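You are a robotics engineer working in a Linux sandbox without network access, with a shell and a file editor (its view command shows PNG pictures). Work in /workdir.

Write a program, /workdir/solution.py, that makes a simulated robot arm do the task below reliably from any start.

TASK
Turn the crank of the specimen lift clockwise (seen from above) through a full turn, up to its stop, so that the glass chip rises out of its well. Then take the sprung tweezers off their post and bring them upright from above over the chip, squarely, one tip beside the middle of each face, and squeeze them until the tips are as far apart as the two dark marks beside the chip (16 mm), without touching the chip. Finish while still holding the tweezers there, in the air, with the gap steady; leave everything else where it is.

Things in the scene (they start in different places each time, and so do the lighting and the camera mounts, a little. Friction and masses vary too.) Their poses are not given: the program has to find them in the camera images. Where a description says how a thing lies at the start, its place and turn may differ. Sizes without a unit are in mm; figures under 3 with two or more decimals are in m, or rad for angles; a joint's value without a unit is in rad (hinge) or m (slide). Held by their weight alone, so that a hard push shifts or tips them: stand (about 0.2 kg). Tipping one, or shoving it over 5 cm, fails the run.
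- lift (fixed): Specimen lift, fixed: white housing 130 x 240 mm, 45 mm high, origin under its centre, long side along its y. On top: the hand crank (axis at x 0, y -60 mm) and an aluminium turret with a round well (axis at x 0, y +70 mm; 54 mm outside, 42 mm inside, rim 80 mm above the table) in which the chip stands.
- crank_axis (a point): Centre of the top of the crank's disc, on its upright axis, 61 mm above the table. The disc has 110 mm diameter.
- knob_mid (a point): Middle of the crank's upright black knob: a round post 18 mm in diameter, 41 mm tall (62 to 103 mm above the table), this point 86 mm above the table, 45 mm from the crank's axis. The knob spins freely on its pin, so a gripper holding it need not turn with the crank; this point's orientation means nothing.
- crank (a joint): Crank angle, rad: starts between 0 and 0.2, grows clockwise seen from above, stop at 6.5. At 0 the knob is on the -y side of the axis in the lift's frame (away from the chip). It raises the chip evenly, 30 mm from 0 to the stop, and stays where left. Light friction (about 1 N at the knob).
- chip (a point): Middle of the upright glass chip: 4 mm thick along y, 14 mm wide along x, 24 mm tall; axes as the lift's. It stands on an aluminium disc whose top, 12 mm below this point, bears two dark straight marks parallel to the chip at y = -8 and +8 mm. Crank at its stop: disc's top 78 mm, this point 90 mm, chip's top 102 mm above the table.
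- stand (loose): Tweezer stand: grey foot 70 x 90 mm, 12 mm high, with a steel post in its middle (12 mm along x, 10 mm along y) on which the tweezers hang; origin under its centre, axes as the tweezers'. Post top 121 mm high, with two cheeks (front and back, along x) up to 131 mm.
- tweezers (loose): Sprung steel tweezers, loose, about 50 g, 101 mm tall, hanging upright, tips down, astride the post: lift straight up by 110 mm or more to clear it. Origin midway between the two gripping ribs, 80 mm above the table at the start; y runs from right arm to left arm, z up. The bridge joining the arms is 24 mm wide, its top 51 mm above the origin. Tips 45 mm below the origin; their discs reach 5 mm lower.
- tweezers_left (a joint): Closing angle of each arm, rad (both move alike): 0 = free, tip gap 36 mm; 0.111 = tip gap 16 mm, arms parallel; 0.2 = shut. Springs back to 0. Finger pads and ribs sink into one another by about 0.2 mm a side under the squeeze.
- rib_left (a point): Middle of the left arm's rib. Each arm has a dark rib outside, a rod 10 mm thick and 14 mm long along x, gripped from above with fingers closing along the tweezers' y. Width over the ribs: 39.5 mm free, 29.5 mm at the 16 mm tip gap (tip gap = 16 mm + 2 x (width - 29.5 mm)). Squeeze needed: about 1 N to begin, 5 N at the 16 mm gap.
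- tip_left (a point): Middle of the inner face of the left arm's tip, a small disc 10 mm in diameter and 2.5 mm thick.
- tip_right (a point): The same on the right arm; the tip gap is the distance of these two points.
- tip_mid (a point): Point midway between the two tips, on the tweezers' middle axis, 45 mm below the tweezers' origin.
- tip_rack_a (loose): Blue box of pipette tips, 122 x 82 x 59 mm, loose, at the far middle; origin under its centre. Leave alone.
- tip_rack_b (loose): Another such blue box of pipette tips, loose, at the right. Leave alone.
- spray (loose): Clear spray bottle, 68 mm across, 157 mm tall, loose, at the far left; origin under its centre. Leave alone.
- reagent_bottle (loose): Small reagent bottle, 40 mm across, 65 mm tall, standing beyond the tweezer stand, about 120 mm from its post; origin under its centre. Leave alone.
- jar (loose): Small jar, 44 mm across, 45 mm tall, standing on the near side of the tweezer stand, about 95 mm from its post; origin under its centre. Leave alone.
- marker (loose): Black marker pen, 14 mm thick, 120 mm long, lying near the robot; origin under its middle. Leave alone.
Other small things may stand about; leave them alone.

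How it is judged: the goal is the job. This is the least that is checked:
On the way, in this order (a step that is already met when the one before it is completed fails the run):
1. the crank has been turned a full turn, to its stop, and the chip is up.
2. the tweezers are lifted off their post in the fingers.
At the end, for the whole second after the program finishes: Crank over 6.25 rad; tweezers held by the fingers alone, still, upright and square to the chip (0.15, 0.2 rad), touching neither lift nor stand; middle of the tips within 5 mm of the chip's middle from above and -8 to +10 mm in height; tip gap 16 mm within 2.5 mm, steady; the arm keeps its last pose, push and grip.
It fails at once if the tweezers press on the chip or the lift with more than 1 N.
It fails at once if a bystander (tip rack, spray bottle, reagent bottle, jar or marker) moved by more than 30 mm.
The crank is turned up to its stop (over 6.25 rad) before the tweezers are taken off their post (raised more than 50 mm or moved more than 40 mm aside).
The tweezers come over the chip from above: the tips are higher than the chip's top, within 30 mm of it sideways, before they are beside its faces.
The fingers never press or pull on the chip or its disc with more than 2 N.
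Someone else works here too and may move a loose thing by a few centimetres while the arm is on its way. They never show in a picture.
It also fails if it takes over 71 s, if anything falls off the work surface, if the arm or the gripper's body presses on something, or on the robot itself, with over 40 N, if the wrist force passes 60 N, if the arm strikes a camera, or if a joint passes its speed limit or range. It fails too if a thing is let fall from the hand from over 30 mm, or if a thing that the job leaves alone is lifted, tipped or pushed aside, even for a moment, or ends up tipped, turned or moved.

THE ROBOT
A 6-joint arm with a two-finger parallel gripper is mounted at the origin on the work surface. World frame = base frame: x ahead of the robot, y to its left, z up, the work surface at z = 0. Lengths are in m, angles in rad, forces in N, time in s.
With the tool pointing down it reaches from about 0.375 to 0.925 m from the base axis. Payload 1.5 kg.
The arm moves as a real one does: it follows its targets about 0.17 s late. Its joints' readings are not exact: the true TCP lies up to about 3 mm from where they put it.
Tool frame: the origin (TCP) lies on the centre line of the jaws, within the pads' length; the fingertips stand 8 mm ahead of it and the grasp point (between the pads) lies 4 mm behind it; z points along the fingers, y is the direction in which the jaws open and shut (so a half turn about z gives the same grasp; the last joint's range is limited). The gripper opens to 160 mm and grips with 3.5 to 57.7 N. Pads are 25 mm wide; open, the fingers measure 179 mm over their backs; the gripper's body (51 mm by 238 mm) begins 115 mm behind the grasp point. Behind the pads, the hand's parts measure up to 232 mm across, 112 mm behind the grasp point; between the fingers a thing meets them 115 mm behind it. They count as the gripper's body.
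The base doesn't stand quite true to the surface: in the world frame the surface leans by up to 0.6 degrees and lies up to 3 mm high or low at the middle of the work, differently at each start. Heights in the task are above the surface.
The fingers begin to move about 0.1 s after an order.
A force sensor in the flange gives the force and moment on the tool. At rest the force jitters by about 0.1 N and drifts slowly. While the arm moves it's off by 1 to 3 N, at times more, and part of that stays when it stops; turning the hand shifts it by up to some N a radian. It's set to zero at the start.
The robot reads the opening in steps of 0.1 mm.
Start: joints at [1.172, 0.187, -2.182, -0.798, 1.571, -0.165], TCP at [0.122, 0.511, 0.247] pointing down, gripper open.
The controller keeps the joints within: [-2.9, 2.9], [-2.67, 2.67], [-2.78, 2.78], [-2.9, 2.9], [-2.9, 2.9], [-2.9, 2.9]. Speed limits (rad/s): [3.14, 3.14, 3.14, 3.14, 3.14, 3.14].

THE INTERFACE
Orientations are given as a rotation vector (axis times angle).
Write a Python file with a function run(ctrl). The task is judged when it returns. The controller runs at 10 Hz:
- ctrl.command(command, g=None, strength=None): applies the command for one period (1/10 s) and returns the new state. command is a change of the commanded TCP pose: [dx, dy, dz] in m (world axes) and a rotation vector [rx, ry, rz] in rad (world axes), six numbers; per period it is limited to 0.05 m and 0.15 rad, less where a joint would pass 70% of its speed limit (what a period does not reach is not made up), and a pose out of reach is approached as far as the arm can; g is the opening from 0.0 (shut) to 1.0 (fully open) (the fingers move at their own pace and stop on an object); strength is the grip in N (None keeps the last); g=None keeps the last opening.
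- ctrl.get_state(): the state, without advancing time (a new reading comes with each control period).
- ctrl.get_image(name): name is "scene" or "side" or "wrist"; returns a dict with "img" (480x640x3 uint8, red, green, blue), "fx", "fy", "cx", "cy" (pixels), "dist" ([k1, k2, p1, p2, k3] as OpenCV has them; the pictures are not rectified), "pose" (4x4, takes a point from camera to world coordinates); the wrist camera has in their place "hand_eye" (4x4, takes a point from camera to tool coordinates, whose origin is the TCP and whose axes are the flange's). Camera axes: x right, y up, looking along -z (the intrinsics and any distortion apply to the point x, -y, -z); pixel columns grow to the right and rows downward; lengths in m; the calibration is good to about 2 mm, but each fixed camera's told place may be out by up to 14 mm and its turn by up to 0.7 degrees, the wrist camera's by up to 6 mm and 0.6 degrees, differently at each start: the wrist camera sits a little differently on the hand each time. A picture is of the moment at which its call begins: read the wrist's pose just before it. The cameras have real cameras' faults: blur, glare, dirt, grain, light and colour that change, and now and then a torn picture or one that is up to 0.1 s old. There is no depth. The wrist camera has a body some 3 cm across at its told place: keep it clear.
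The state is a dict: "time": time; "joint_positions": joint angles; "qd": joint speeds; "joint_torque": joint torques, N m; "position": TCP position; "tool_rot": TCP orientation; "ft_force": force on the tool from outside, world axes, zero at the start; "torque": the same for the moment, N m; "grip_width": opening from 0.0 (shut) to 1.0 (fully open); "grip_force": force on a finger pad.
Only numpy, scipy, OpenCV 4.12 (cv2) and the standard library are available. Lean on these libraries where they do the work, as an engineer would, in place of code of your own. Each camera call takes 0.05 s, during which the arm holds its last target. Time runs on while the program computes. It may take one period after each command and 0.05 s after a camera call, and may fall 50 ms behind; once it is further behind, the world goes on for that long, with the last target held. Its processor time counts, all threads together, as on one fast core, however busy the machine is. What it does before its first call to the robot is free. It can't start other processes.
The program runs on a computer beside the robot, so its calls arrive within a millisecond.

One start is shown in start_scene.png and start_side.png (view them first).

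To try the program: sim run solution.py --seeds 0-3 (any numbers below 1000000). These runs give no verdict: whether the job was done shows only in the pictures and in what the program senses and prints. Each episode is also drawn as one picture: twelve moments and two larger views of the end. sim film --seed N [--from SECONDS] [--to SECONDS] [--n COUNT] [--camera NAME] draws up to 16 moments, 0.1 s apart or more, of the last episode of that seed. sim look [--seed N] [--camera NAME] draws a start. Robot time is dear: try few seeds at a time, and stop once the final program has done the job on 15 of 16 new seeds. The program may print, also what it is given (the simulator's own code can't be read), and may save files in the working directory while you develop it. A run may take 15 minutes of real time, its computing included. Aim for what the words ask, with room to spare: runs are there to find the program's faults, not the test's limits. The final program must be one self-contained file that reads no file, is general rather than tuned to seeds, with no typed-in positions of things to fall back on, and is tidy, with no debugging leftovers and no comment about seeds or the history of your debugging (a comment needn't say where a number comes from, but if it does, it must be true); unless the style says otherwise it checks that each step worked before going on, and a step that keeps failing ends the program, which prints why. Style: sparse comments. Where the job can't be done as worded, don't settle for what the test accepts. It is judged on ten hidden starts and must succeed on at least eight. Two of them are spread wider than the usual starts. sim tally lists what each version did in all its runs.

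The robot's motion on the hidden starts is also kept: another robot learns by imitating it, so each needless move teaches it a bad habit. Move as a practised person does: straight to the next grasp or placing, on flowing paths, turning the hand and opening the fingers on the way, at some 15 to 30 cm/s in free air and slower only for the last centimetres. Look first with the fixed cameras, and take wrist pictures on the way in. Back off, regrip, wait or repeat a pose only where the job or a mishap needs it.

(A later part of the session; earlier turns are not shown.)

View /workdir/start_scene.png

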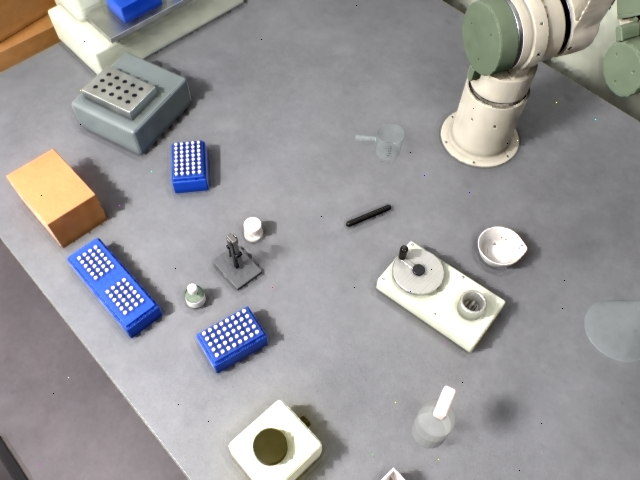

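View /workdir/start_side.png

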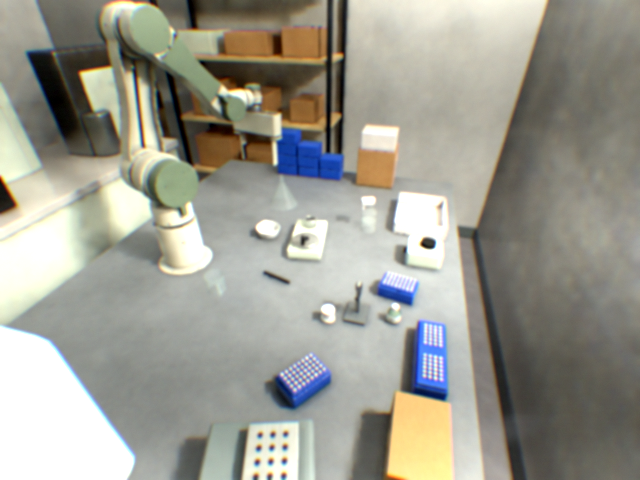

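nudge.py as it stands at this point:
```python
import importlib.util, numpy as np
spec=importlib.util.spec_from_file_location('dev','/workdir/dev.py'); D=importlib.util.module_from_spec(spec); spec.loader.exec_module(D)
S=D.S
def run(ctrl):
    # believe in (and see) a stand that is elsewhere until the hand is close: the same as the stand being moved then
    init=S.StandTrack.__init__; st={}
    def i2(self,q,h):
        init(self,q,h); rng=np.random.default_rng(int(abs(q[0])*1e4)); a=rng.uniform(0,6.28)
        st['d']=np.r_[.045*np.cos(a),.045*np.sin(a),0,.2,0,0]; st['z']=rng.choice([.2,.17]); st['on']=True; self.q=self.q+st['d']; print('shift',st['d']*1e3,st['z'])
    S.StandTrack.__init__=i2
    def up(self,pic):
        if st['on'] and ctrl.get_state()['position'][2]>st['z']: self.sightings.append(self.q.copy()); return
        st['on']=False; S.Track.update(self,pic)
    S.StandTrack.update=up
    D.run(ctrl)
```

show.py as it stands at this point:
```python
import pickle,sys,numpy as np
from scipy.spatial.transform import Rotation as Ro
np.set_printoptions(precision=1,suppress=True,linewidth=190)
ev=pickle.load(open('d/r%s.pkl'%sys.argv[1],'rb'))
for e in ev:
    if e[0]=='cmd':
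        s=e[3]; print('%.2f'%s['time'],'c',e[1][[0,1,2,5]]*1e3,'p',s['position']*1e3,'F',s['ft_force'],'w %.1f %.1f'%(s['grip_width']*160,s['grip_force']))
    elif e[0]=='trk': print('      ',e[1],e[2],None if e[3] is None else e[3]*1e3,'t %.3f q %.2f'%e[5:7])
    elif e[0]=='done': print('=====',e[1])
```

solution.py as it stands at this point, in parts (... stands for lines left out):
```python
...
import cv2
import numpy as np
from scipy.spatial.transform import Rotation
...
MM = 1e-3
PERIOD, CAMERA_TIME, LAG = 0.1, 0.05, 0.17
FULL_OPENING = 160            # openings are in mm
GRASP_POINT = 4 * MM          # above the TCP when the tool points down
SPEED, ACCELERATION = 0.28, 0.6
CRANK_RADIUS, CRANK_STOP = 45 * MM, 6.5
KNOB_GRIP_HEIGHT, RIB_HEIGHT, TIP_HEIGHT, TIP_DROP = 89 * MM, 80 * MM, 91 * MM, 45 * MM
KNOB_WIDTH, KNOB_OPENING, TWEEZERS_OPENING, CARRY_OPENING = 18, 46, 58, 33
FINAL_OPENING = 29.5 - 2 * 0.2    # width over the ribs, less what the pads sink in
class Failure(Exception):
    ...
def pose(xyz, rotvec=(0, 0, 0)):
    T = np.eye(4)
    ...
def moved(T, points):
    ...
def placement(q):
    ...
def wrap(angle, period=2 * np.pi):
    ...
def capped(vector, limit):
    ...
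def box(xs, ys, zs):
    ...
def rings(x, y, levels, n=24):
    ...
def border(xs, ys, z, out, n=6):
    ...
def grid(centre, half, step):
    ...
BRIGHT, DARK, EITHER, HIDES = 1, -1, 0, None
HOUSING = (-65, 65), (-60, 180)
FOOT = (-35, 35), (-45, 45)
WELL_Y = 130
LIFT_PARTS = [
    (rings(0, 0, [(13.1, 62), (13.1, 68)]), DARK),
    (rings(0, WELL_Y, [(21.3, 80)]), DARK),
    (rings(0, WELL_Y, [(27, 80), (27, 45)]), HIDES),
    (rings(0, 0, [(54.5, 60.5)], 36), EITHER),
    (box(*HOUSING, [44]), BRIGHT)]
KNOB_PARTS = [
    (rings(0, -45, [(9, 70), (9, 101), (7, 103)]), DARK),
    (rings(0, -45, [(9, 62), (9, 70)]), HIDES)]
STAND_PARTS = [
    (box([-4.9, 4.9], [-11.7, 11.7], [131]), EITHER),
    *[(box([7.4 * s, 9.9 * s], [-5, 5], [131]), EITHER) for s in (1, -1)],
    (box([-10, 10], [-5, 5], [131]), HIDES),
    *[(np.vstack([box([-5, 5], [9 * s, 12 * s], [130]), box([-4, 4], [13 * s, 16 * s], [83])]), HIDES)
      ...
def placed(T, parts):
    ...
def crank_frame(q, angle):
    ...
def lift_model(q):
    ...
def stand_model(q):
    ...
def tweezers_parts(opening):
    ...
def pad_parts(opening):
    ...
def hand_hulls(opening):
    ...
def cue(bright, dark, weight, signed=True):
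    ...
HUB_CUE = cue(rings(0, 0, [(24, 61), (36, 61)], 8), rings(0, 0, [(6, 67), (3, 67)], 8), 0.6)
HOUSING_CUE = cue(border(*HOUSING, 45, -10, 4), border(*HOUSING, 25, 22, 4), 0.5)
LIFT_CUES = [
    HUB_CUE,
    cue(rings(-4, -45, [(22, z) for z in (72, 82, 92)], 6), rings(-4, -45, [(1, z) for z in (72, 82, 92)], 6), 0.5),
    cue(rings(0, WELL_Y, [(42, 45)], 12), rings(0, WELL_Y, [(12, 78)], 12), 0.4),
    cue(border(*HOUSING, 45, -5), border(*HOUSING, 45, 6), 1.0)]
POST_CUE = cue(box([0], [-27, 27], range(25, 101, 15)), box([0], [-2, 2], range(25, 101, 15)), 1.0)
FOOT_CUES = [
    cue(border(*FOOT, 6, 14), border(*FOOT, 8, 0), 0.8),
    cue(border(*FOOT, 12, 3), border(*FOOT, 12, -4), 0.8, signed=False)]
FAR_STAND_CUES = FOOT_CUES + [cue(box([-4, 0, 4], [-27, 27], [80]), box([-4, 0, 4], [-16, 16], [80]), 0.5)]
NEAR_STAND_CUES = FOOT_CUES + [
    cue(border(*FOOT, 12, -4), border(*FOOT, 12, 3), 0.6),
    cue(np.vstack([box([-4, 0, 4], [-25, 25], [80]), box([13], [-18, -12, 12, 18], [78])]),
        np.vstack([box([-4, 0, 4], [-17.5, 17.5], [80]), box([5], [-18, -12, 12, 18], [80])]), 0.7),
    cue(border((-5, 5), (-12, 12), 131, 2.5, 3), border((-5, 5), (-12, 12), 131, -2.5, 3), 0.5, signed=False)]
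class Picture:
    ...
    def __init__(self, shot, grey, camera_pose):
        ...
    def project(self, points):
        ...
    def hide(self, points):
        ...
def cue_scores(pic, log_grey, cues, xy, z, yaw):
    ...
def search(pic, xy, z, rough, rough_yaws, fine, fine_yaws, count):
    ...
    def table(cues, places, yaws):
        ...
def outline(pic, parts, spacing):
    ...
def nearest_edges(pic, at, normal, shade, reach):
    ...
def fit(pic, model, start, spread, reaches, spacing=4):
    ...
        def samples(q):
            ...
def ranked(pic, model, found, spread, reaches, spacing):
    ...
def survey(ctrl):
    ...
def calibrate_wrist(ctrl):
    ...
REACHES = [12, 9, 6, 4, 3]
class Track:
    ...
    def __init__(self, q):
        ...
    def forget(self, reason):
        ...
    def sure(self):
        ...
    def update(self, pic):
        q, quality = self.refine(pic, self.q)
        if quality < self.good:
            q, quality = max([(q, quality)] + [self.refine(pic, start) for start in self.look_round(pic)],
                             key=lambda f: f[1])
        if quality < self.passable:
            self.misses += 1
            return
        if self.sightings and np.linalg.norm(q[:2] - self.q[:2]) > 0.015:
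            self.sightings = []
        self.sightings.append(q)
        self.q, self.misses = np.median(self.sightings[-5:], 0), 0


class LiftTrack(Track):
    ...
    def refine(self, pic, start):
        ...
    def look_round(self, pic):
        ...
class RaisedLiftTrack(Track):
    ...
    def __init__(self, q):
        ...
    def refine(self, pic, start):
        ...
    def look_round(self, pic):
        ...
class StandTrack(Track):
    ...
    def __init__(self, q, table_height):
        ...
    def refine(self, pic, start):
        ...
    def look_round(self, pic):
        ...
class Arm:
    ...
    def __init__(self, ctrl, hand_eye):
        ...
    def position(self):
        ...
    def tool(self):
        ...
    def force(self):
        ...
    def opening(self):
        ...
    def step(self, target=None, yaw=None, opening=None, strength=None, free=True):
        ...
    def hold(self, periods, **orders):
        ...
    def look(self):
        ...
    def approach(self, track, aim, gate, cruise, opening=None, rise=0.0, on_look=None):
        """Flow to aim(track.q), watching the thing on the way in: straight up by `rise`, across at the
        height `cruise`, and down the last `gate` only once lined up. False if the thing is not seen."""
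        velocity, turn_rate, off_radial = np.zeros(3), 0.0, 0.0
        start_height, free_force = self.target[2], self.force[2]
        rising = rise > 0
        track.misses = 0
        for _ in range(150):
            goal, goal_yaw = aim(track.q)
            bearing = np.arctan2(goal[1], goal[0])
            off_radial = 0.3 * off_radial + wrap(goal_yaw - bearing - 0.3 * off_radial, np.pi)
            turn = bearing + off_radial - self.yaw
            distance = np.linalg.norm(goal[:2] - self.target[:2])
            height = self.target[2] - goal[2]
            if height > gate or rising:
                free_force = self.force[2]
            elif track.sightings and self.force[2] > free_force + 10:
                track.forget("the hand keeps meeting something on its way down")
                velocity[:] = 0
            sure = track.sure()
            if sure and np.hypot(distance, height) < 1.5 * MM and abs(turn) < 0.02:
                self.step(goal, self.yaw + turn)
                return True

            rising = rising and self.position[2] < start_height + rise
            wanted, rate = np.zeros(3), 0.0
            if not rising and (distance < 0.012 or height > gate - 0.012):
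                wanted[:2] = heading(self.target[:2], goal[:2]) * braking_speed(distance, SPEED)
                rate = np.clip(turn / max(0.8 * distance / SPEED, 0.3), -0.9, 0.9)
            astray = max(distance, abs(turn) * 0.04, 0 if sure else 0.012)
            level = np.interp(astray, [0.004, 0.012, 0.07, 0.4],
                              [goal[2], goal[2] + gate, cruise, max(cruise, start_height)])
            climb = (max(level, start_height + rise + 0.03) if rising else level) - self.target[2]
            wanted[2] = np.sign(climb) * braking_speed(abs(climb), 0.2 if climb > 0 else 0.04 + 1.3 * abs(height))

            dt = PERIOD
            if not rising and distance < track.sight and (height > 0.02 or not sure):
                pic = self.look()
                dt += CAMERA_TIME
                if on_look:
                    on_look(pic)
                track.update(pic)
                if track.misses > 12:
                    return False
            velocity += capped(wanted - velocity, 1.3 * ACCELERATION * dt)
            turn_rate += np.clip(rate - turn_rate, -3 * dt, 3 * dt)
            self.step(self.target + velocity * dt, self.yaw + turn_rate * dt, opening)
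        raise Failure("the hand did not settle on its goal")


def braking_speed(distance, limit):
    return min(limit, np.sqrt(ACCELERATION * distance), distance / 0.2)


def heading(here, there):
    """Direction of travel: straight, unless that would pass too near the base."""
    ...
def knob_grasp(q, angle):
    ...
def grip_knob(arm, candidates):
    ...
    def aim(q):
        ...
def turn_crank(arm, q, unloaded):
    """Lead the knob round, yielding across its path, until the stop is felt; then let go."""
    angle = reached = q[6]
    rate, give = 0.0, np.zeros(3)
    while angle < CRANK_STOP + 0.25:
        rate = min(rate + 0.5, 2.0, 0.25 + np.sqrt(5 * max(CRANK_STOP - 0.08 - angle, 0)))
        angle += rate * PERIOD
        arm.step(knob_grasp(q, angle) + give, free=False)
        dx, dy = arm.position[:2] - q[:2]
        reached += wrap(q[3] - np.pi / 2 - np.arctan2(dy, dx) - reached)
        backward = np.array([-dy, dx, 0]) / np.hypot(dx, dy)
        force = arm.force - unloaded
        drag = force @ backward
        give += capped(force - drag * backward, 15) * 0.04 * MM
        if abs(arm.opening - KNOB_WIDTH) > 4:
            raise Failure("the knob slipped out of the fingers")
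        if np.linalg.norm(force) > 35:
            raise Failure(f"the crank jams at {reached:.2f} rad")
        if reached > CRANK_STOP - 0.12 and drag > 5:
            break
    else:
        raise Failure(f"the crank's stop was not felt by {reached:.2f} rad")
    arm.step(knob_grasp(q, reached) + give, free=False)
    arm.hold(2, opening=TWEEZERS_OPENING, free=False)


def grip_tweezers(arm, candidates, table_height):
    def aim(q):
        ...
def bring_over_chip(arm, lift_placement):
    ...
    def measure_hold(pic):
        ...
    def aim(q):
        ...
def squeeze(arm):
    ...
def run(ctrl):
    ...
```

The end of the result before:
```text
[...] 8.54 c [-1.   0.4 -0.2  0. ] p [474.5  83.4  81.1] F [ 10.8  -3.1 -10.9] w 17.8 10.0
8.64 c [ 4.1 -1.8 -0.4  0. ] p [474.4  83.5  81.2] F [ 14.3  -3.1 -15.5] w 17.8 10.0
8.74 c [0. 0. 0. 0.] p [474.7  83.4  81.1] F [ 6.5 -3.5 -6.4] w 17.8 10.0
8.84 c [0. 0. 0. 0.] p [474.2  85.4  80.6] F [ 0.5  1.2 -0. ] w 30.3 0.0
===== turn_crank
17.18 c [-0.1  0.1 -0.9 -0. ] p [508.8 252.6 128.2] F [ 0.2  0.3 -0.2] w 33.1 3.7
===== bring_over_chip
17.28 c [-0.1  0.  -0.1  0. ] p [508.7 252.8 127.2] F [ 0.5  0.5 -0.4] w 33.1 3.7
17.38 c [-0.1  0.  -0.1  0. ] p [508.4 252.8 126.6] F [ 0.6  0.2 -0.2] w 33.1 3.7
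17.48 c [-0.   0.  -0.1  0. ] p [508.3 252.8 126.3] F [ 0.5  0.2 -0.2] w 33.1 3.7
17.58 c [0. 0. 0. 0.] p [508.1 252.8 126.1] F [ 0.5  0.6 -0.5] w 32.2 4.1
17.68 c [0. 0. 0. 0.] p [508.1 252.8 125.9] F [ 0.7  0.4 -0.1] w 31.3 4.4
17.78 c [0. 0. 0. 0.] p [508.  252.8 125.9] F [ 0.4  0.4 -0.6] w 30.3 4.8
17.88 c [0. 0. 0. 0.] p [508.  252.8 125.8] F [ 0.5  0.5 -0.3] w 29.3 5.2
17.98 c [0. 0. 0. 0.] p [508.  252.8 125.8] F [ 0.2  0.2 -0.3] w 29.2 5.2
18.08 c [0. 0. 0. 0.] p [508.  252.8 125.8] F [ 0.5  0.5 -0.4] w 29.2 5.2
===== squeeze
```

```bash
cd /workdir; python3 - <<'E'
s=open('solution.py').read()
def rep(a,b):
    global s
    assert s.count(a)==1,a
    s=s.replace(a,b)
i=s.index("        velocity, turn_rate, off_radial"); j=s.index("def braking_speed")
s=s[:i]+'''        velocity, turn_rate, off_radial = np.zeros(3), 0.0, 0.0
        start_height, free_force = self.target[2], self.force[2]
        rising, watching, sure = rise > 0, False, False
        for _ in range(150):
            dt = PERIOD
            if watching:
                pic = self.look()
                dt += CAMERA_TIME
                if on_look:
                    on_look(pic)
                track.update(pic)
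                if track.misses > 12:
                    return False

            goal, goal_yaw = aim(track.q)
            # The jaws are the same half a turn round: take the way nearer to radial, and stay with it.
            bearing = np.arctan2(goal[1], goal[0])
            off_radial = 0.3 * off_radial + wrap(goal_yaw - bearing - 0.3 * off_radial, np.pi)
            turn = bearing + off_radial - self.yaw
            distance = np.linalg.norm(goal[:2] - self.target[:2])
            height = self.target[2] - goal[2]
            rising = rising and self.position[2] < start_height + rise

            if rising or height > gate:
                free_force = self.force[2]
            elif sure and self.force[2] > free_force + 10:
                track.forget("the hand keeps meeting something on its way down")
            if sure and not track.sure() and height < gate + 0.02:
                velocity[2] = max(velocity[2], 0.05)
            sure = track.sure()
            if sure and np.hypot(distance, height) < 1.5 * MM and abs(turn) < 0.02:
                self.step(goal, self.yaw + turn)
                return True

            wanted, rate = np.zeros(3), 0.0
            if not rising and (distance < 0.012 or min(height, self.position[2] - goal[2]) > gate - 0.012):
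                wanted[:2] = heading(self.target[:2], goal[:2]) * braking_speed(distance, SPEED)
                rate = np.clip(turn / max(0.8 * distance / SPEED, 0.3), -0.9, 0.9)
            astray = max(distance, abs(turn) * 0.04, 0 if sure else 0.012)
            level = np.interp(astray, [0.004, 0.012, 0.07, 0.4],
                              [goal[2], goal[2] + gate, cruise, max(cruise, start_height)])
            climb = (max(level, start_height + rise + 0.03) if rising else level) - self.target[2]
            wanted[2] = np.sign(climb) * braking_speed(abs(climb), 0.2 if climb > 0 else 0.04 + 1.3 * abs(height))

            velocity += capped(wanted - velocity, 1.3 * ACCELERATION * dt)
            turn_rate += np.clip(rate - turn_rate, -3 * dt, 3 * dt)
            self.step(self.target + velocity * dt, self.yaw + turn_rate * dt, opening)
            left = goal - self.target
            watching = not rising and np.linalg.norm(left[:2]) < track.sight and (left[2] < -0.02 or not sure)
        raise Failure("the hand did not settle on its goal")


'''+s[j:]
rep("        if quality < self.good:\n","        if quality < (self.passable if self.sure() else self.good):\n")
rep("0.25 + np.sqrt(5","0.2 + np.sqrt(5")
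rep("drag > 5:","drag > 4.5:")
open('solution.py','w').write(s)
E
sim run nudge.py --seeds 101-102 | grep -v drawn; python3 summ.py 2; python3 show.py 10334_4726 | awk '/= turn_c/,/= grip_tw/' | tail -38 | head -22
```

```bash
cd /workdir; cat solution.py; awk 'length>120' solution.py
```

```text
seed 101: ran (20.67 s, 0.53 s of it while the program computed)
  peaks (forces smoothed over 0.04 s; joint_speed as a share of its limit): {'wrist_N': 15.85, 'joint_speed': 0.26}
  printed:
    shift [-24.9 -37.5   0.  200.    0.    0. ] 0.17
    key 10306_5313 calibrate_wrist 0.1 survey 0.6 grip_knob 5.8 turn_crank 10.1 grip_tweezers 15.2 bring_over_chip 18.4 squeeze 19.3 open 29.22 F 5.02
seed 102: ran (18.99 s, 0.54 s of it while the program computed)
  peaks (forces smoothed over 0.04 s; joint_speed as a share of its limit): {'wrist_N': 15.13, 'joint_speed': 0.26}
  printed:
    shift [ 27.4 -35.7   0.  200.    0.    0. ] 0.2
    key 10334_4726 calibrate_wrist 0.1 survey 0.7 grip_knob 4.4 turn_crank 8.9 grip_tweezers 13.1 bring_over_chip 16.7 squeeze 17.6 open 29.22 F 5.02
2 run
## 10306_5313 T 19.3
   survey q 81 82 82 82 77 69 70 68 71 | est [ 466.4 -321.6   -4.2   58.9   -1.7   -2.2   66.4] sd [0.8 0.3 1.3 1.4]
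   turn_c q 88 88 87 88 87 90 94 90 85 | est [ 578.    63.4   -3.2 2882.9   -2.5   -4.4] sd [0.2 0.1 0.5 2.3]
   grip_t q 73 78 79 73 71 73 | est [ 464.9 -322.7   -5.3   47.9    1.2   -1.  6478.6] sd [0.1 0.1 0.2 5.5]
   scene err [-9.   1.2] stand resid [ 2.  -1.1] crank F [ 7.3  7.1 10.2] 43 max dt 0.23
   hold [ -0.5   0.2  -0.4  -0.4   5.7 -15.1] 0.93 TIP [-0.4  1.2  0.1] 0.77 crank 6.48 open 29.2
## 10334_4726 T 17.6
   survey q 66 81 77 83 84 81 82 76 75 71 | est [ 490.   125.9   -4.5 -144.     0.4   -0.7    0.8] sd [0.2 0.2 0.3 1. ]
   turn_c q 84 81 82 94 85 85 77 | est [ 588.7 -142.8   -4.5 3010.6    0.6   -0.9] sd [0.2 0.1 0.4 3.3]
   grip_t q 79 77 79 81 75 73 | est [ 489.6  125.7   -5.1 -142.9    0.    -0.6 6491.6] sd [0.1 0.1 0.6 1.1]
   scene err [ 4.2 -2.5] stand resid [-1.8 -5.1] crank F [10.1  7.4 11.5] 45 max dt 0.23
   hold [-0.1  0.2  1.1 -0.1  8.9 -2.7] 0.95 TIP [-0.5 -0.1 -1.6] 0.70 crank 6.48 open 29.2
9.56 c [ 3.6 -6.8 15.7 28.6] p [476.5  82.6 169.7] F [ 0.1  1.5 -0.2] w 58.0 0.0
9.66 c [  7.1 -13.   12.6  25.9] p [478.2  78.8 185.9] F [0.  1.6 0.3] w 58.0 0.0
9.76 c [  9.9 -18.    7.3  23.9] p [483.4  69.6 200.2] F [-0.2  0.9  0.7] w 58.0 0.0
9.86 c [ 12.2 -22.    1.   22.6] p [491.8  55.1 210.6] F [-0.1  1.2  1.3] w 58.0 0.0
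9.96 c [ 13.6 -24.5  -3.5  21.6] p [502.5  36.  215.6] F [-0.5  0.3 -0.1] w 58.0 0.0
10.06 c [ 13.6 -24.5  -1.7  20.8] p [514.8  13.7 215.5] F [ 0.3  0.9 -0.7] w 58.0 0.0
10.16 c [ 13.6 -24.5  -0.8  19.9] p [527.2 -10.  212.8] F [ 0.1  0.3 -0. ] w 58.0 0.0
10.31 c [ 20.4 -36.7  -0.6  28.4] p [545.  -42.5 210.7] F [-1.3  1.  -0.2] w 58.0 0.0
10.46 c [ 17.7 -31.9  -0.1  23.8] p [564.3 -77.  209.9] F [ 0.1  1.1 -0. ] w 58.0 0.0
10.61 c [ 14.1 -25.3  -5.5  11.9] p [ 582.4 -109.9  209.2] F [-0.   0.1 -0.2] w 58.0 0.0
10.76 c [ 10.3 -18.5 -19.6   6. ] p [ 597.5 -137.   204.6] F [ 0.9 -0.4  1.2] w 58.0 0.0
10.91 c [  4.4  -7.9 -19.8   3. ] p [ 607.5 -156.9  187.7] F [-0.3 -1.4  0. ] w 58.0 0.0
       StandTrack 0 [ 589.  -142.9   -4.  3006.8   -0.5   -2.2] t 0.142 q 0.84
11.14 c [ -6.9   5.4   9.3 -64.5] p [ 612.9 -168.1  164. ] F [ 1.3  0.5 -1.2] w 58.0 0.0
       StandTrack 0 [ 589.1 -142.8   -3.7 3007.5   -0.2   -2.2] t 0.020 q 0.81
11.29 c [-13.4  14.8  -2.7 -81.2] p [ 612.5 -167.4  173.7] F [ 1.5 -0.2  1.2] w 58.0 0.0
       StandTrack 0 [ 589.  -142.9   -3.9 3007.6    0.4   -2. ] t 0.020 q 0.83
11.44 c [ -7.4   8.  -17.7 -40.4] p [ 601.3 -155.3  173.3] F [0.6 1.7 0.1] w 58.0 0.0
       StandTrack 0 [ 588.7 -142.8   -4.5 3010.6    1.1   -0.5] t 0.020 q 0.95
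11.59 c [  0.3  -0.3 -22.  -20.2] p [ 593.1 -146.3  160.3] F [-0.1  2.1 -0.3] w 58.0 0.0
       StandTrack 0 [ 588.5 -142.8   -4.6 3012.1    0.6   -0.4] t 0.020 q 0.85
11.74 c [ -0.1   0.  -17.7 -10. ] p [ 590.8 -144.6  139.6] F [-0.8 -0.2 -1.5] w 58.0 0.0
```

```text
"""Crank the specimen lift up, fetch the tweezers and hold them round the chip at a 16 mm gap."""
import cv2
import numpy as np
from scipy.spatial.transform import Rotation

cv2.setNumThreads(1)

MM = 1e-3
PERIOD, CAMERA_TIME, LAG = 0.1, 0.05, 0.17
FULL_OPENING = 160            # openings are in mm
GRASP_POINT = 4 * MM          # above the TCP when the tool points down
SPEED, ACCELERATION = 0.28, 0.6
CRANK_RADIUS, CRANK_STOP = 45 * MM, 6.5
KNOB_GRIP_HEIGHT, RIB_HEIGHT, TIP_HEIGHT, TIP_DROP = 89 * MM, 80 * MM, 91 * MM, 45 * MM
KNOB_WIDTH, KNOB_OPENING, TWEEZERS_OPENING, CARRY_OPENING = 18, 46, 58, 33
FINAL_OPENING = 29.5 - 2 * 0.2    # width over the ribs, less what the pads sink in


class Failure(Exception):
    pass


# ---------------------------------------------------------------- geometry

def pose(xyz, rotvec=(0, 0, 0)):
    T = np.eye(4)
    T[:3, :3] = cv2.Rodrigues(np.asarray(rotvec, float))[0]
    T[:3, 3] = xyz
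    return T


def moved(T, points):
    return points @ T[:3, :3].T + T[:3, 3]


def placement(q):
    """Pose of a thing from x, y, z, yaw and two small leans."""
    return pose(q[:3], [q[4], q[5], 0]) @ pose([0, 0, 0], [0, 0, q[3]])


def wrap(angle, period=2 * np.pi):
    return (angle + period / 2) % period - period / 2


def capped(vector, limit):
    return vector * min(1.0, limit / (np.linalg.norm(vector) + 1e-12))


def box(xs, ys, zs):
    return MM * np.array([[x, y, z] for x in xs for y in ys for z in zs], float)


def rings(x, y, levels, n=24):
    """Points on level circles about (x, y), from (radius, height) pairs."""
    a = np.linspace(0, 2 * np.pi, n, endpoint=False)
    return MM * np.vstack([np.c_[x + r * np.cos(a), y + r * np.sin(a), np.full(n, z)] for r, z in levels])


def border(xs, ys, z, out, n=6):
    """Points along a rectangle's sides, set outward by `out`."""
    along = np.linspace(0.1, 0.9, n)
    return np.vstack([box(np.interp(along, [0, 1], xs), [ys[0] - out, ys[1] + out], [z]),
                      box([xs[0] - out, xs[1] + out], np.interp(along, [0, 1], ys), [z])])


def grid(centre, half, step):
    xs, ys = (c + np.arange(-h, h + step / 2, step) for c, h in zip(centre, np.broadcast_to(half, 2)))
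    return np.stack(np.meshgrid(xs, ys), -1).reshape(-1, 2)


# ---------------------------------------------------------------- models, in mm
# A model is a list of convex parts, nearest to the camera first, each with its shade against
# what lies round it. The lift's origin is on the table under the crank's axis.

BRIGHT, DARK, EITHER, HIDES = 1, -1, 0, None
HOUSING = (-65, 65), (-60, 180)
FOOT = (-35, 35), (-45, 45)
WELL_Y = 130

LIFT_PARTS = [
    (rings(0, 0, [(13.1, 62), (13.1, 68)]), DARK),
    (rings(0, WELL_Y, [(21.3, 80)]), DARK),
    (rings(0, WELL_Y, [(27, 80), (27, 45)]), HIDES),
    (rings(0, 0, [(54.5, 60.5)], 36), EITHER),
    (box(*HOUSING, [44]), BRIGHT)]
KNOB_PARTS = [
    (rings(0, -45, [(9, 70), (9, 101), (7, 103)]), DARK),
    (rings(0, -45, [(9, 62), (9, 70)]), HIDES)]
STAND_PARTS = [
    (box([-4.9, 4.9], [-11.7, 11.7], [131]), EITHER),
    *[(box([7.4 * s, 9.9 * s], [-5, 5], [131]), EITHER) for s in (1, -1)],
    (box([-10, 10], [-5, 5], [131]), HIDES),
    *[(np.vstack([box([-5, 5], [9 * s, 12 * s], [130]), box([-4, 4], [13 * s, 16 * s], [83])]), HIDES)
      for s in (1, -1)],
    *[(rings(80, 14.75 * s, [(5, -7), (5, 7)], 16)[:, ::-1], DARK) for s in (1, -1)],
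    (box([-7, 7], [-5, 5], [12, 131]), HIDES),
    (box([-34, 34], [-44, 44], [12]), EITHER)]


def placed(T, parts):
    return [(moved(T, vertices), shade) for vertices, shade in parts]


def crank_frame(q, angle):
    return placement(q) @ pose([0, 0, 0], [0, 0, -angle])


def lift_model(q):
    return placed(crank_frame(q, q[6]), KNOB_PARTS) + placed(placement(q), LIFT_PARTS)


def stand_model(q):
    return placed(placement(q), STAND_PARTS)


def tweezers_parts(opening):
    """The tweezers about their own origin, squeezed by fingers at this opening."""
    parts = [(box([-4.9, 4.9], [-11.7, 11.7], [51]), EITHER), (box([-5, 5], [-12, 12], [41, 51]), HIDES)]
    rib = opening / 2 - 4.8
    tip = 2 * rib - 10.25
    for s in (1, -1):
        parts += [
            (np.vstack([box([-5, 5], [8 * s, 12 * s], [45]), box([-4, 4], [(rib - 2) * s, (rib + 2) * s], [3])]), HIDES),
            (rings(0, rib * s, [(5, -7), (5, 7)], 16)[:, ::-1], DARK),
            (np.vstack([box([-4, 4], [(rib - 2) * s, (rib + 2) * s], [0]),
                        box([-3, 3], [(tip - 2) * s, (tip + 2) * s], [-30])]), HIDES),
            (rings(0, -45, [(5, (tip - 1.25) * s), (5, (tip + 1.25) * s)], 12)[:, [0, 2, 1]], EITHER)]
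    return parts


def pad_parts(opening):
    return [(box([-11.3, 11.3], [s * opening / 2, s * (opening / 2 + 3)], [8, -58.2]), DARK) for s in (1, -1)]


def hand_hulls(opening):
    """Generous hulls round the fingers and their slides, in the tool frame."""
    hulls = []
    for s in (1, -1):
        face = s * (opening / 2 - 2)
        hulls.append(np.vstack([box([-15, 15], [face, face + 14 * s], [10]),
                                box([-17, 17], [face, face + 24 * s], [-115])]))
        hulls.append(box([-20, 20], [face, face + 62 * s], [-90, -115]))
    return hulls


def cue(bright, dark, weight, signed=True):
    """Pairs of points whose contrast betrays a thing."""
    return np.stack([bright, dark], 1).reshape(-1, 3), weight, signed


HUB_CUE = cue(rings(0, 0, [(24, 61), (36, 61)], 8), rings(0, 0, [(6, 67), (3, 67)], 8), 0.6)
HOUSING_CUE = cue(border(*HOUSING, 45, -10, 4), border(*HOUSING, 25, 22, 4), 0.5)
LIFT_CUES = [
    HUB_CUE,
    cue(rings(-4, -45, [(22, z) for z in (72, 82, 92)], 6), rings(-4, -45, [(1, z) for z in (72, 82, 92)], 6), 0.5),
    cue(rings(0, WELL_Y, [(42, 45)], 12), rings(0, WELL_Y, [(12, 78)], 12), 0.4),
    cue(border(*HOUSING, 45, -5), border(*HOUSING, 45, 6), 1.0)]
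POST_CUE = cue(box([0], [-27, 27], range(25, 101, 15)), box([0], [-2, 2], range(25, 101, 15)), 1.0)
FOOT_CUES = [
    cue(border(*FOOT, 6, 14), border(*FOOT, 8, 0), 0.8),
    cue(border(*FOOT, 12, 3), border(*FOOT, 12, -4), 0.8, signed=False)]
FAR_STAND_CUES = FOOT_CUES + [cue(box([-4, 0, 4], [-27, 27], [80]), box([-4, 0, 4], [-16, 16], [80]), 0.5)]
NEAR_STAND_CUES = FOOT_CUES + [
    cue(border(*FOOT, 12, -4), border(*FOOT, 12, 3), 0.6),
    cue(np.vstack([box([-4, 0, 4], [-25, 25], [80]), box([13], [-18, -12, 12, 18], [78])]),
        np.vstack([box([-4, 0, 4], [-17.5, 17.5], [80]), box([5], [-18, -12, 12, 18], [80])]), 0.7),
    cue(border((-5, 5), (-12, 12), 131, 2.5, 3), border((-5, 5), (-12, 12), 131, -2.5, 3), 0.5, signed=False)]


# ---------------------------------------------------------------- vision

class Picture:
    """An undistorted grey picture, the projection into it and a mask of what is hidden."""

    def __init__(self, shot, grey, camera_pose):
        K = np.array([[shot["fx"], 0, shot["cx"]], [0, shot["fy"], shot["cy"]], [0, 0, 1]])
        grey = cv2.undistort(np.float32(grey), K, np.asarray(shot["dist"]))
        self.grey = cv2.GaussianBlur(grey, (0, 0), 0.8) + 10
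        self.P = K @ np.diag([1, -1, -1]) @ np.linalg.inv(camera_pose)[:3]
        self.hidden = np.full(grey.shape, 255, np.uint8)
        self.hidden[10:-10, 10:-10] = 0

    def project(self, points):
        h = points @ self.P[:, :3].T + self.P[:, 3]
        return h[..., :2] / np.maximum(h[..., 2:], 0.01)

    def hide(self, points):
        cv2.fillConvexPoly(self.hidden, cv2.convexHull(np.int32(np.round(self.project(points)))), 255)


def cue_scores(pic, log_grey, cues, xy, z, yaw):
    """How strongly and evenly the cues show for a thing standing at each xy."""
    points = moved(pose([0, 0, z], [0, 0, yaw]), np.vstack([c[0] for c in cues]))
    h = (np.float32(points @ pic.P[:, :3].T + pic.P[:, 3]).T[:, :, None]
         + np.float32(xy @ pic.P[:, :2].T).T[:, None])
    value = cv2.remap(log_grey, h[0] / h[2], h[1] / h[2], cv2.INTER_LINEAR, borderValue=np.nan)
    contrast = np.nan_to_num(value[::2] - value[1::2])
    contrast /= abs(contrast) + 0.08
    total = 0
    for (_, weight, signed), part in zip(cues, np.split(contrast, np.cumsum([len(c[0]) // 2 for c in cues]))):
        part = part if signed else abs(part)
        total = total + weight * (part.mean(0) - 0.8 * part.std(0))
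    return total


def search(pic, xy, z, rough, rough_yaws, fine, fine_yaws, count):
    """Score the `count` best places for the rough cues closely; (score, placement), best first."""
    log_grey = np.where(pic.hidden, np.float32(np.nan), np.log(pic.grey))

    def table(cues, places, yaws):
        return np.array([cue_scores(pic, log_grey, cues, places, z, yaw) for yaw in yaws])

    scores, near = table(rough, xy, rough_yaws).max(0), []
    for _ in range(count):
        peak = xy[scores.argmax()]
        scores[((xy - peak) ** 2).sum(1) < 0.02 ** 2] = -np.inf
        near.append(grid(peak, 0.009, 0.003))
    places = np.vstack(near)
    scores = table(fine, places, fine_yaws) + table(rough, places, rough_yaws).max(0)
    found = []
    for patch, part in zip(near, np.split(scores, count, axis=1)):
        i, j = np.unravel_index(part.argmax(), part.shape)
        found.append((part[i, j], np.array([*patch[j], z, fine_yaws[i], 0, 0])))
    return sorted(found, key=lambda f: -f[0])


def outline(pic, parts, spacing):
    """Visible samples on the parts' outlines: the two vertices each lies between, its share of
    the way, its outward normal in the picture and its part's shade."""
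    hidden, rows, first = pic.hidden.copy(), [], 0
    for vertices, shade in parts:
        uv = pic.project(vertices)
        a = cv2.convexHull(np.float32(uv), returnPoints=False)[:, 0]
        b = np.roll(a, -1)
        if shade is not HIDES:
            edge = uv[b] - uv[a]
            length = np.linalg.norm(edge, axis=1) + 1e-9
            ends = np.cumsum(length)
            s = np.linspace(0, ends[-1], int(np.clip(ends[-1] / spacing, 12, 120)), endpoint=False)
            k = np.searchsorted(ends, s)
            share = 1 - (ends[k] - s) / length[k]
            at = pic.project(vertices[a[k]] + share[:, None] * (vertices[b[k]] - vertices[a[k]]))
            normal = edge[k, ::-1] * [1, -1] / length[k, None]
            seen = cv2.remap(hidden, np.float32(at[None]), None, cv2.INTER_NEAREST, borderValue=255)[0] == 0
            rows.append(np.c_[a[k] + first, b[k] + first, share, normal, np.full(len(k), shade)][seen])
        hull = np.int32(np.round(uv[a]))
        cv2.fillConvexPoly(hidden, hull, 255)
        cv2.polylines(hidden, [hull], True, 255, 3)
        first += len(vertices)
    rows = np.vstack(rows)
    return rows[:, 0].astype(int), rows[:, 1].astype(int), rows[:, 2:3], rows[:, 3:5], rows[:, 5:]


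def nearest_edges(pic, at, normal, shade, reach):
    """Offset along each normal to the likeliest edge, in pixels, and that edge's contrast."""
    steps = np.arange(-reach - 1, reach + 1.25, 0.5)
    profile = cv2.remap(pic.grey, np.float32(at[:, None] + steps[:, None] * normal[:, None]), None,
                        cv2.INTER_LINEAR, borderMode=cv2.BORDER_REPLICATE)
    inner, outer, steps = profile[:, :-4], profile[:, 4:], steps[3:-3]
    drop = np.where(shade == EITHER, abs(inner - outer), (inner - outer) * shade)
    left, mid, right = drop[:, :-2], drop[:, 1:-1], drop[:, 2:]
    contrast = ((mid >= left) & (mid > right)) * (2 * drop / (inner + outer))[:, 1:-1].clip(0)
    offset = steps + 0.25 * ((left - right) / np.minimum(left - 2 * mid + right, -1e-6)).clip(-1, 1)
    best = np.arange(len(at)), (contrast * np.exp(-(steps / reach) ** 2)).argmax(1)
    return offset[best], contrast[best]


def fit(pic, model, start, spread, reaches, spacing=4):
    """Fit the outlines of model(q) to the picture's edges, with the prior start +- spread.
    Returns q and the share of the outline that lies on an edge."""
    q, spread = np.array(start, float), np.asarray(spread, float)
    for reach in reaches:
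        a, b, share, normal, shade = outline(pic, model(q), spacing)
        if len(a) < 30:
            return q, 0.0

        def samples(q):
            v = np.vstack([part[0] for part in model(q)])
            return pic.project(v[a] + share * (v[b] - v[a]))

        at = samples(q)
        slope = np.stack([((samples(q + d) - at) * normal).sum(1) for d in np.diag(spread / 100)], 1) * 100
        offset, contrast = nearest_edges(pic, at, normal, shade, reach)
        step = np.zeros(len(q))
        for scale in np.geomspace(reach / 2, max(reach / 6, 0.6), 5):
            weight = np.tanh(contrast / 0.12) / (1 + ((slope @ step - offset) / scale) ** 2) / 4
            step = np.linalg.solve(slope.T @ (weight[:, None] * slope) + np.eye(len(q)),
                                   slope.T @ (weight * offset) - (q - start) / spread)
        q = q + step * spread
    return q, np.mean((abs(slope @ step - offset) < 1.2) & (contrast > 0.04))


def ranked(pic, model, found, spread, reaches, spacing):
    """Candidates fitted, distinct and best first."""
    fits = [(score, *fit(pic, model, q, spread, reaches, spacing)) for score, q in found]
    kept = []
    for _, q, _ in sorted(fits, key=lambda f: -f[0] - 2 * f[2]):
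        if all(np.linalg.norm(q[:2] - other[:2]) > 0.05 for other in kept):
            kept.append(q)
    return kept


def survey(ctrl):
    """Candidate placements of the lift and of the stand, from the scene camera."""
    shots = [ctrl.get_image("scene") for _ in range(3)]
    a, b, c = (s["img"].max(2) for s in shots)
    camera = np.asarray(shots[0]["pose"])
    pic = Picture(shots[0], np.clip(a, np.minimum(b, c), np.maximum(b, c)), camera)
    bench = [0.58, 0], [0.3, 0.5]
    spread = [0.01, 0.01, 0.003, 0.1, 0.001, 0.001]

    turns = np.arange(-np.pi, np.pi, 0.08)
    found = (search(pic, grid(*bench, 0.005), 0, [HUB_CUE], [0], LIFT_CUES, turns, 10)[:2]
             + search(pic, grid(*bench, 0.01), 0, [HOUSING_CUE], turns[::2], LIFT_CUES, turns, 10)[:2])
    score, q = found[2]
    found.append((score - 0.2, np.r_[moved(placement(q), np.array([0, sum(HOUSING[1]) * MM, 0])), wrap(q[3] + np.pi), 0, 0]))
    lifts = ranked(pic, lift_model, [(s, np.r_[q, 0.1]) for s, q in found], spread + [0.05], [5, 3], 3)

    pic.hide(moved(placement(lifts[0]), box(*HOUSING, [0, 60])))
    view = np.arctan2(camera[1, 2], camera[0, 2])
    found = search(pic, grid(*bench, 0.0045), 0, [POST_CUE], [view], FAR_STAND_CUES, np.arange(0, np.pi, 0.13), 36)
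    return lifts, ranked(pic, stand_model, found[:6], spread, [4, 3], 2)


def calibrate_wrist(ctrl):
    """The wrist camera's true pose on the hand, from where it sees the finger pads."""
    pads = pad_parts(ctrl.get_state()["grip_width"] * FULL_OPENING)
    best, best_quality = None, 0.6
    for _ in range(4):
        shot = ctrl.get_image("wrist")
        told = np.asarray(shot["hand_eye"])
        pic = Picture(shot, shot["img"][..., 1], told)
        q, quality = fit(pic, lambda q: placed(told @ np.linalg.inv(told @ pose(q[:3], q[3:])), pads),
                         np.zeros(6), [0.004] * 3 + [0.006] * 3, [24, 14, 8, 5, 3, 3])
        if quality > best_quality:
            best, best_quality = told @ pose(q[:3], q[3:]), quality
        if best_quality > 0.9:
            break
    if best is None:
        raise Failure("the wrist camera does not see the finger pads")
    return best


REACHES = [12, 9, 6, 4, 3]


class Track:
    """A thing's placement: the median of its latest sightings by the wrist camera. These begin
    within the distance `sight`. A fit less than `good` starts a search round about, and one less
    than `passable` does not count."""

    def __init__(self, q):
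        self.q, self.sightings, self.misses, self.retries = np.array(q), [], 0, 2

    def forget(self, reason):
        """Start afresh after a mishap, unless that has happened too often."""
        if not self.retries:
            raise Failure(reason)
        self.sightings, self.retries = [], self.retries - 1

    def sure(self):
        recent = np.array(self.sightings[-3:])
        return (len(recent) == 3 and self.misses < 2
                and np.sort(np.linalg.norm(recent[:, :2] - self.q[:2], axis=1))[1] < 3 * MM)

    def update(self, pic):
        q, quality = self.refine(pic, self.q)
        if quality < (self.passable if self.sure() else self.good):
            q, quality = max([(q, quality)] + [self.refine(pic, start) for start in self.look_round(pic)],
                             key=lambda f: f[1])
        if quality < self.passable:
            self.misses += 1
            return
        if self.sightings and np.linalg.norm(q[:2] - self.q[:2]) > 0.015:
            self.sightings = []
        self.sightings.append(q)
        self.q, self.misses = np.median(self.sightings[-5:], 0), 0


class LiftTrack(Track):
    sight, good, passable = 0.17, 0.6, 0.5

    def refine(self, pic, start):
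        return fit(pic, lift_model, [*start[:2], 0, start[3], 0, 0, 0.1],
                   [0.01, 0.01, 0.005, 0.05, 0.005, 0.005, 0.1], REACHES)

    def look_round(self, pic):
        yaws = self.q[3] + np.arange(-0.12, 0.13, 0.04)
        found = search(pic, grid(self.q[:2], 0.045, 0.005), 0, LIFT_CUES, yaws[1::2], LIFT_CUES, yaws, 1)
        return [q for _, q in found]


class RaisedLiftTrack(Track):
    """The lift seen again from over the chip. It is fixed, so every fit starts from the known place."""
    sight, good, passable = 0.09, 0.45, 0.45

    def __init__(self, q):
        self.known = np.r_[q[:4], 0, 0, CRANK_STOP]
        super().__init__(self.known)

    def refine(self, pic, start):
        return fit(pic, lift_model, self.known, [0.003, 0.003, 0.002, 0.015, 0.004, 0.004, 0.1], REACHES[1:])

    def look_round(self, pic):
        return []


class StandTrack(Track):
    sight, good, passable = 0.15, 0.66, 0.54

    def __init__(self, q, table_height):
        super().__init__(q)
        self.table_height = table_height

    def refine(self, pic, start):
        yaw = self.q[3] + wrap(start[3] - self.q[3], np.pi)
        return fit(pic, stand_model, [*start[:2], self.table_height, yaw, 0, 0],
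                   [0.01, 0.01, 0.002, 0.1, 0.004, 0.004], REACHES, 3)

    def look_round(self, pic):
        yaws = self.q[3] + np.arange(0, np.pi, np.pi / 24)
        found = search(pic, grid(self.q[:2], 0.075, 0.005), self.table_height,
                       NEAR_STAND_CUES, yaws[::2], NEAR_STAND_CUES, yaws, 3)
        return [q for _, q in found[:2]]


# ---------------------------------------------------------------- motion

class Arm:
    """Sends the TCP to absolute targets, pointing down, and trims out the steady error."""

    def __init__(self, ctrl, hand_eye):
        self.ctrl, self.hand_eye = ctrl, hand_eye
        self.state = ctrl.get_state()
        self.target, self.sent = self.position.copy(), self.position.copy()
        x_axis = Rotation.from_rotvec(self.state["tool_rot"]).apply([1, 0, 0])
        self.yaw = np.arctan2(x_axis[1], x_axis[0])
        self.trim = np.zeros(3)
        self.history = [(self.state["time"], *self.target)]

    @property
    def position(self):
        return np.asarray(self.state["position"])

    @property
    def tool(self):
        return pose(self.position, self.state["tool_rot"])

    @property
    def force(self):
        return np.asarray(self.state["ft_force"])

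    @property
    def opening(self):
        return self.state["grip_width"] * FULL_OPENING

    def step(self, target=None, yaw=None, opening=None, strength=None, free=True):
        target = self.target if target is None else np.array(target)
        yaw = self.yaw if yaw is None else yaw
        command = np.r_[target + self.trim - self.sent, 0, 0, yaw - self.yaw]
        self.state = self.ctrl.command(command, g=opening and opening / FULL_OPENING, strength=strength)
        now = self.state["time"]
        self.history = self.history[-8:] + [(now - PERIOD + 1e-4, *self.target), (now, *target)]
        self.sent, self.target, self.yaw = target + self.trim, target, yaw
        if free:
            times, *axes = np.array(self.history).T
            due, earlier = np.array([np.interp([now - LAG, now - LAG - 0.2], times, axis) for axis in axes]).T
            travel = abs(target - due) + abs(due - earlier)
            self.trim = self.trim + 0.25 * (due - self.position) / (1 + (travel / 0.008) ** 2)

    def hold(self, periods, **orders):
        for _ in range(periods):
            self.step(**orders)

    def look(self):
        tool = self.tool
        shot = self.ctrl.get_image("wrist")
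        pic = Picture(shot, shot["img"][..., 1], tool @ self.hand_eye)
        for hull in hand_hulls(self.opening):
            pic.hide(moved(tool, hull))
        return pic

    def approach(self, track, aim, gate, cruise, opening=None, rise=0.0, on_look=None):
        """Flow to aim(track.q), watching the thing on the way in: straight up by `rise`, across at the
        height `cruise`, and down the last `gate` only once lined up. False if the thing is not seen."""
        velocity, turn_rate, off_radial = np.zeros(3), 0.0, 0.0
        start_height, free_force = self.target[2], self.force[2]
        rising, watching, sure = rise > 0, False, False
        for _ in range(150):
            dt = PERIOD
            if watching:
                pic = self.look()
                dt += CAMERA_TIME
                if on_look:
                    on_look(pic)
                track.update(pic)
                if track.misses > 12:
                    return False

            goal, goal_yaw = aim(track.q)
            # The jaws are the same half a turn round: take the way nearer to radial, and stay with it.
            bearing = np.arctan2(goal[1], goal[0])
            off_radial = 0.3 * off_radial + wrap(goal_yaw - bearing - 0.3 * off_radial, np.pi)
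            turn = bearing + off_radial - self.yaw
            distance = np.linalg.norm(goal[:2] - self.target[:2])
            height = self.target[2] - goal[2]
            rising = rising and self.position[2] < start_height + rise

            if rising or height > gate:
                free_force = self.force[2]
            elif sure and self.force[2] > free_force + 10:
                track.forget("the hand keeps meeting something on its way down")
            if sure and not track.sure() and height < gate + 0.02:
                velocity[2] = max(velocity[2], 0.05)
            sure = track.sure()
            if sure and np.hypot(distance, height) < 1.5 * MM and abs(turn) < 0.02:
                self.step(goal, self.yaw + turn)
                return True

            wanted, rate = np.zeros(3), 0.0
            if not rising and (distance < 0.012 or min(height, self.position[2] - goal[2]) > gate - 0.012):
                wanted[:2] = heading(self.target[:2], goal[:2]) * braking_speed(distance, SPEED)
                rate = np.clip(turn / max(0.8 * distance / SPEED, 0.3), -0.9, 0.9)
            astray = max(distance, abs(turn) * 0.04, 0 if sure else 0.012)
            level = np.interp(astray, [0.004, 0.012, 0.07, 0.4],
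                              [goal[2], goal[2] + gate, cruise, max(cruise, start_height)])
            climb = (max(level, start_height + rise + 0.03) if rising else level) - self.target[2]
            wanted[2] = np.sign(climb) * braking_speed(abs(climb), 0.2 if climb > 0 else 0.04 + 1.3 * abs(height))

            velocity += capped(wanted - velocity, 1.3 * ACCELERATION * dt)
            turn_rate += np.clip(rate - turn_rate, -3 * dt, 3 * dt)
            self.step(self.target + velocity * dt, self.yaw + turn_rate * dt, opening)
            left = goal - self.target
            watching = not rising and np.linalg.norm(left[:2]) < track.sight and (left[2] < -0.02 or not sure)
        raise Failure("the hand did not settle on its goal")


def braking_speed(distance, limit):
    return min(limit, np.sqrt(ACCELERATION * distance), distance / 0.2)


def heading(here, there):
    """Direction of travel: straight, unless that would pass too near the base."""
    way = (there - here) / (np.linalg.norm(there - here) + 1e-9)
    nearest = here + way * np.clip(-here @ way, 0, np.linalg.norm(there - here))
    shortfall = min(0.42, np.linalg.norm(here), np.linalg.norm(there)) - np.linalg.norm(nearest)
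    if shortfall > 1e-4:
        way = way + here / np.linalg.norm(here) * shortfall / max(np.linalg.norm(nearest - here), 0.05)
    return way / (np.linalg.norm(way) + 1e-9)


# ---------------------------------------------------------------- the job

def knob_grasp(q, angle):
    return moved(crank_frame(q, angle), np.array([0, -CRANK_RADIUS, KNOB_GRIP_HEIGHT - GRASP_POINT]))


def grip_knob(arm, candidates):
    """Returns the lift's track and the force reading of the free hand."""
    def aim(q):
        return knob_grasp(q, q[6]), q[3]

    for q in candidates[:2]:
        lift = LiftTrack(q)
        while arm.approach(lift, aim, gate=0.045, cruise=0.21, opening=KNOB_OPENING):
            arm.step(opening=8, strength=10)
            unloaded = arm.force
            arm.hold(2, free=False)
            if abs(arm.opening - KNOB_WIDTH) < 2.5:
                return lift, unloaded
            arm.hold(3, opening=KNOB_OPENING)
            lift.forget("the fingers keep missing the knob")
    raise Failure("the wrist camera does not find the lift")


def turn_crank(arm, q, unloaded):
    """Lead the knob round, yielding across its path, until the stop is felt; then let go."""
    angle = reached = q[6]
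    rate, give = 0.0, np.zeros(3)
    while angle < CRANK_STOP + 0.25:
        rate = min(rate + 0.5, 2.0, 0.2 + np.sqrt(5 * max(CRANK_STOP - 0.08 - angle, 0)))
        angle += rate * PERIOD
        arm.step(knob_grasp(q, angle) + give, free=False)
        dx, dy = arm.position[:2] - q[:2]
        reached += wrap(q[3] - np.pi / 2 - np.arctan2(dy, dx) - reached)
        backward = np.array([-dy, dx, 0]) / np.hypot(dx, dy)
        force = arm.force - unloaded
        drag = force @ backward
        give += capped(force - drag * backward, 15) * 0.04 * MM
        if abs(arm.opening - KNOB_WIDTH) > 4:
            raise Failure("the knob slipped out of the fingers")
        if np.linalg.norm(force) > 35:
            raise Failure(f"the crank jams at {reached:.2f} rad")
        if reached > CRANK_STOP - 0.12 and drag > 4.5:
            break
    else:
        raise Failure(f"the crank's stop was not felt by {reached:.2f} rad")
    arm.step(knob_grasp(q, reached) + give, free=False)
    arm.hold(2, opening=TWEEZERS_OPENING, free=False)


def grip_tweezers(arm, candidates, table_height):
    def aim(q):
        return moved(placement(q), np.array([0, 0, RIB_HEIGHT - GRASP_POINT])), q[3]

    for q in candidates[:3]:
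        stand = StandTrack(q, table_height)
        while arm.approach(stand, aim, gate=0.08, cruise=0.21, opening=TWEEZERS_OPENING, rise=0.03):
            for opening in (48, 43, 39, 36, CARRY_OPENING, CARRY_OPENING):
                arm.step(opening=opening, strength=12, free=opening > 40)
            if arm.state["grip_force"] > 1.5:
                return
            arm.hold(3, opening=TWEEZERS_OPENING)
            stand.forget("the fingers keep missing the tweezers")
    raise Failure("the wrist camera does not find the tweezers")


def bring_over_chip(arm, lift_placement):
    """Lift the tweezers off their post and lower their tips, as they lie in the hand, beside the chip."""
    grasp_frame = pose([0, 0, -GRASP_POINT], [np.pi, 0, 0])
    holds = []

    def measure_hold(pic):
        frame, parts = arm.tool @ grasp_frame, tweezers_parts(arm.opening)
        if len(holds) < 5:
            q, quality = fit(pic, lambda q: placed(frame @ placement(q), parts), np.zeros(6),
                             [0.002, 0.0003, 0.0015, 0.005, 0.03, 0.03], [8, 4, 3], 2)
            if quality > 0.6:
                holds.append(q)
        pic.hide(moved(frame, box([-9, 9], [-17, 17], [-51, 54])))

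    def aim(q):
        hold = np.median(holds, 0) if holds else np.zeros(6)
        tips = moved(placement(hold), np.array([0, 0, -TIP_DROP])) + [0, 0, GRASP_POINT]
        chip = moved(placement(q), np.array([0, WELL_Y * MM, TIP_HEIGHT]))
        return chip - Rotation.from_euler("z", arm.yaw).apply(tips), q[3]

    lift = RaisedLiftTrack(lift_placement)
    if not arm.approach(lift, aim, gate=0.04, cruise=0.225, rise=0.11, on_look=measure_hold):
        raise Failure("lost sight of the lift")
    if arm.state["grip_force"] < 1.5:
        raise Failure("the tweezers are no longer in the fingers")
    if holds and np.linalg.norm(np.median(holds, 0)[4:]) > 0.15:
        raise Failure("the tweezers hang askew in the fingers")


def squeeze(arm):
    arm.hold(2)
    for opening in np.linspace(CARRY_OPENING, FINAL_OPENING, 5)[1:]:
        arm.step(opening=opening, free=False)
    for _ in range(5):
        arm.hold(3, opening=opening, free=False)
        if abs(arm.opening - FINAL_OPENING) < 0.25:
            return
        opening -= arm.opening - FINAL_OPENING
    raise Failure(f"the fingers stay {arm.opening:.1f} mm apart")


def run(ctrl):
    try:
        hand_eye = calibrate_wrist(ctrl)
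        lifts, stands = survey(ctrl)
        arm = Arm(ctrl, hand_eye)
        lift, unloaded = grip_knob(arm, lifts)
        # The scene camera misplaces the stand much as it did the lift.
        scene_error = np.r_[capped(lift.q[:2] - lifts[0][:2], 0.03), np.zeros(4)]
        turn_crank(arm, lift.q, unloaded)
        grip_tweezers(arm, [q + scene_error for q in stands], lift.q[2])
        bring_over_chip(arm, lift.q)
        squeeze(arm)
    except Failure as reason:
        print("Stopped:", reason)
            (np.vstack([box([-5, 5], [8 * s, 12 * s], [45]), box([-4, 4], [(rib - 2) * s, (rib + 2) * s], [3])]), HIDES),
    found.append((score - 0.2, np.r_[moved(placement(q), np.array([0, sum(HOUSING[1]) * MM, 0])), wrap(q[3] + np.pi), 0, 0]))
```

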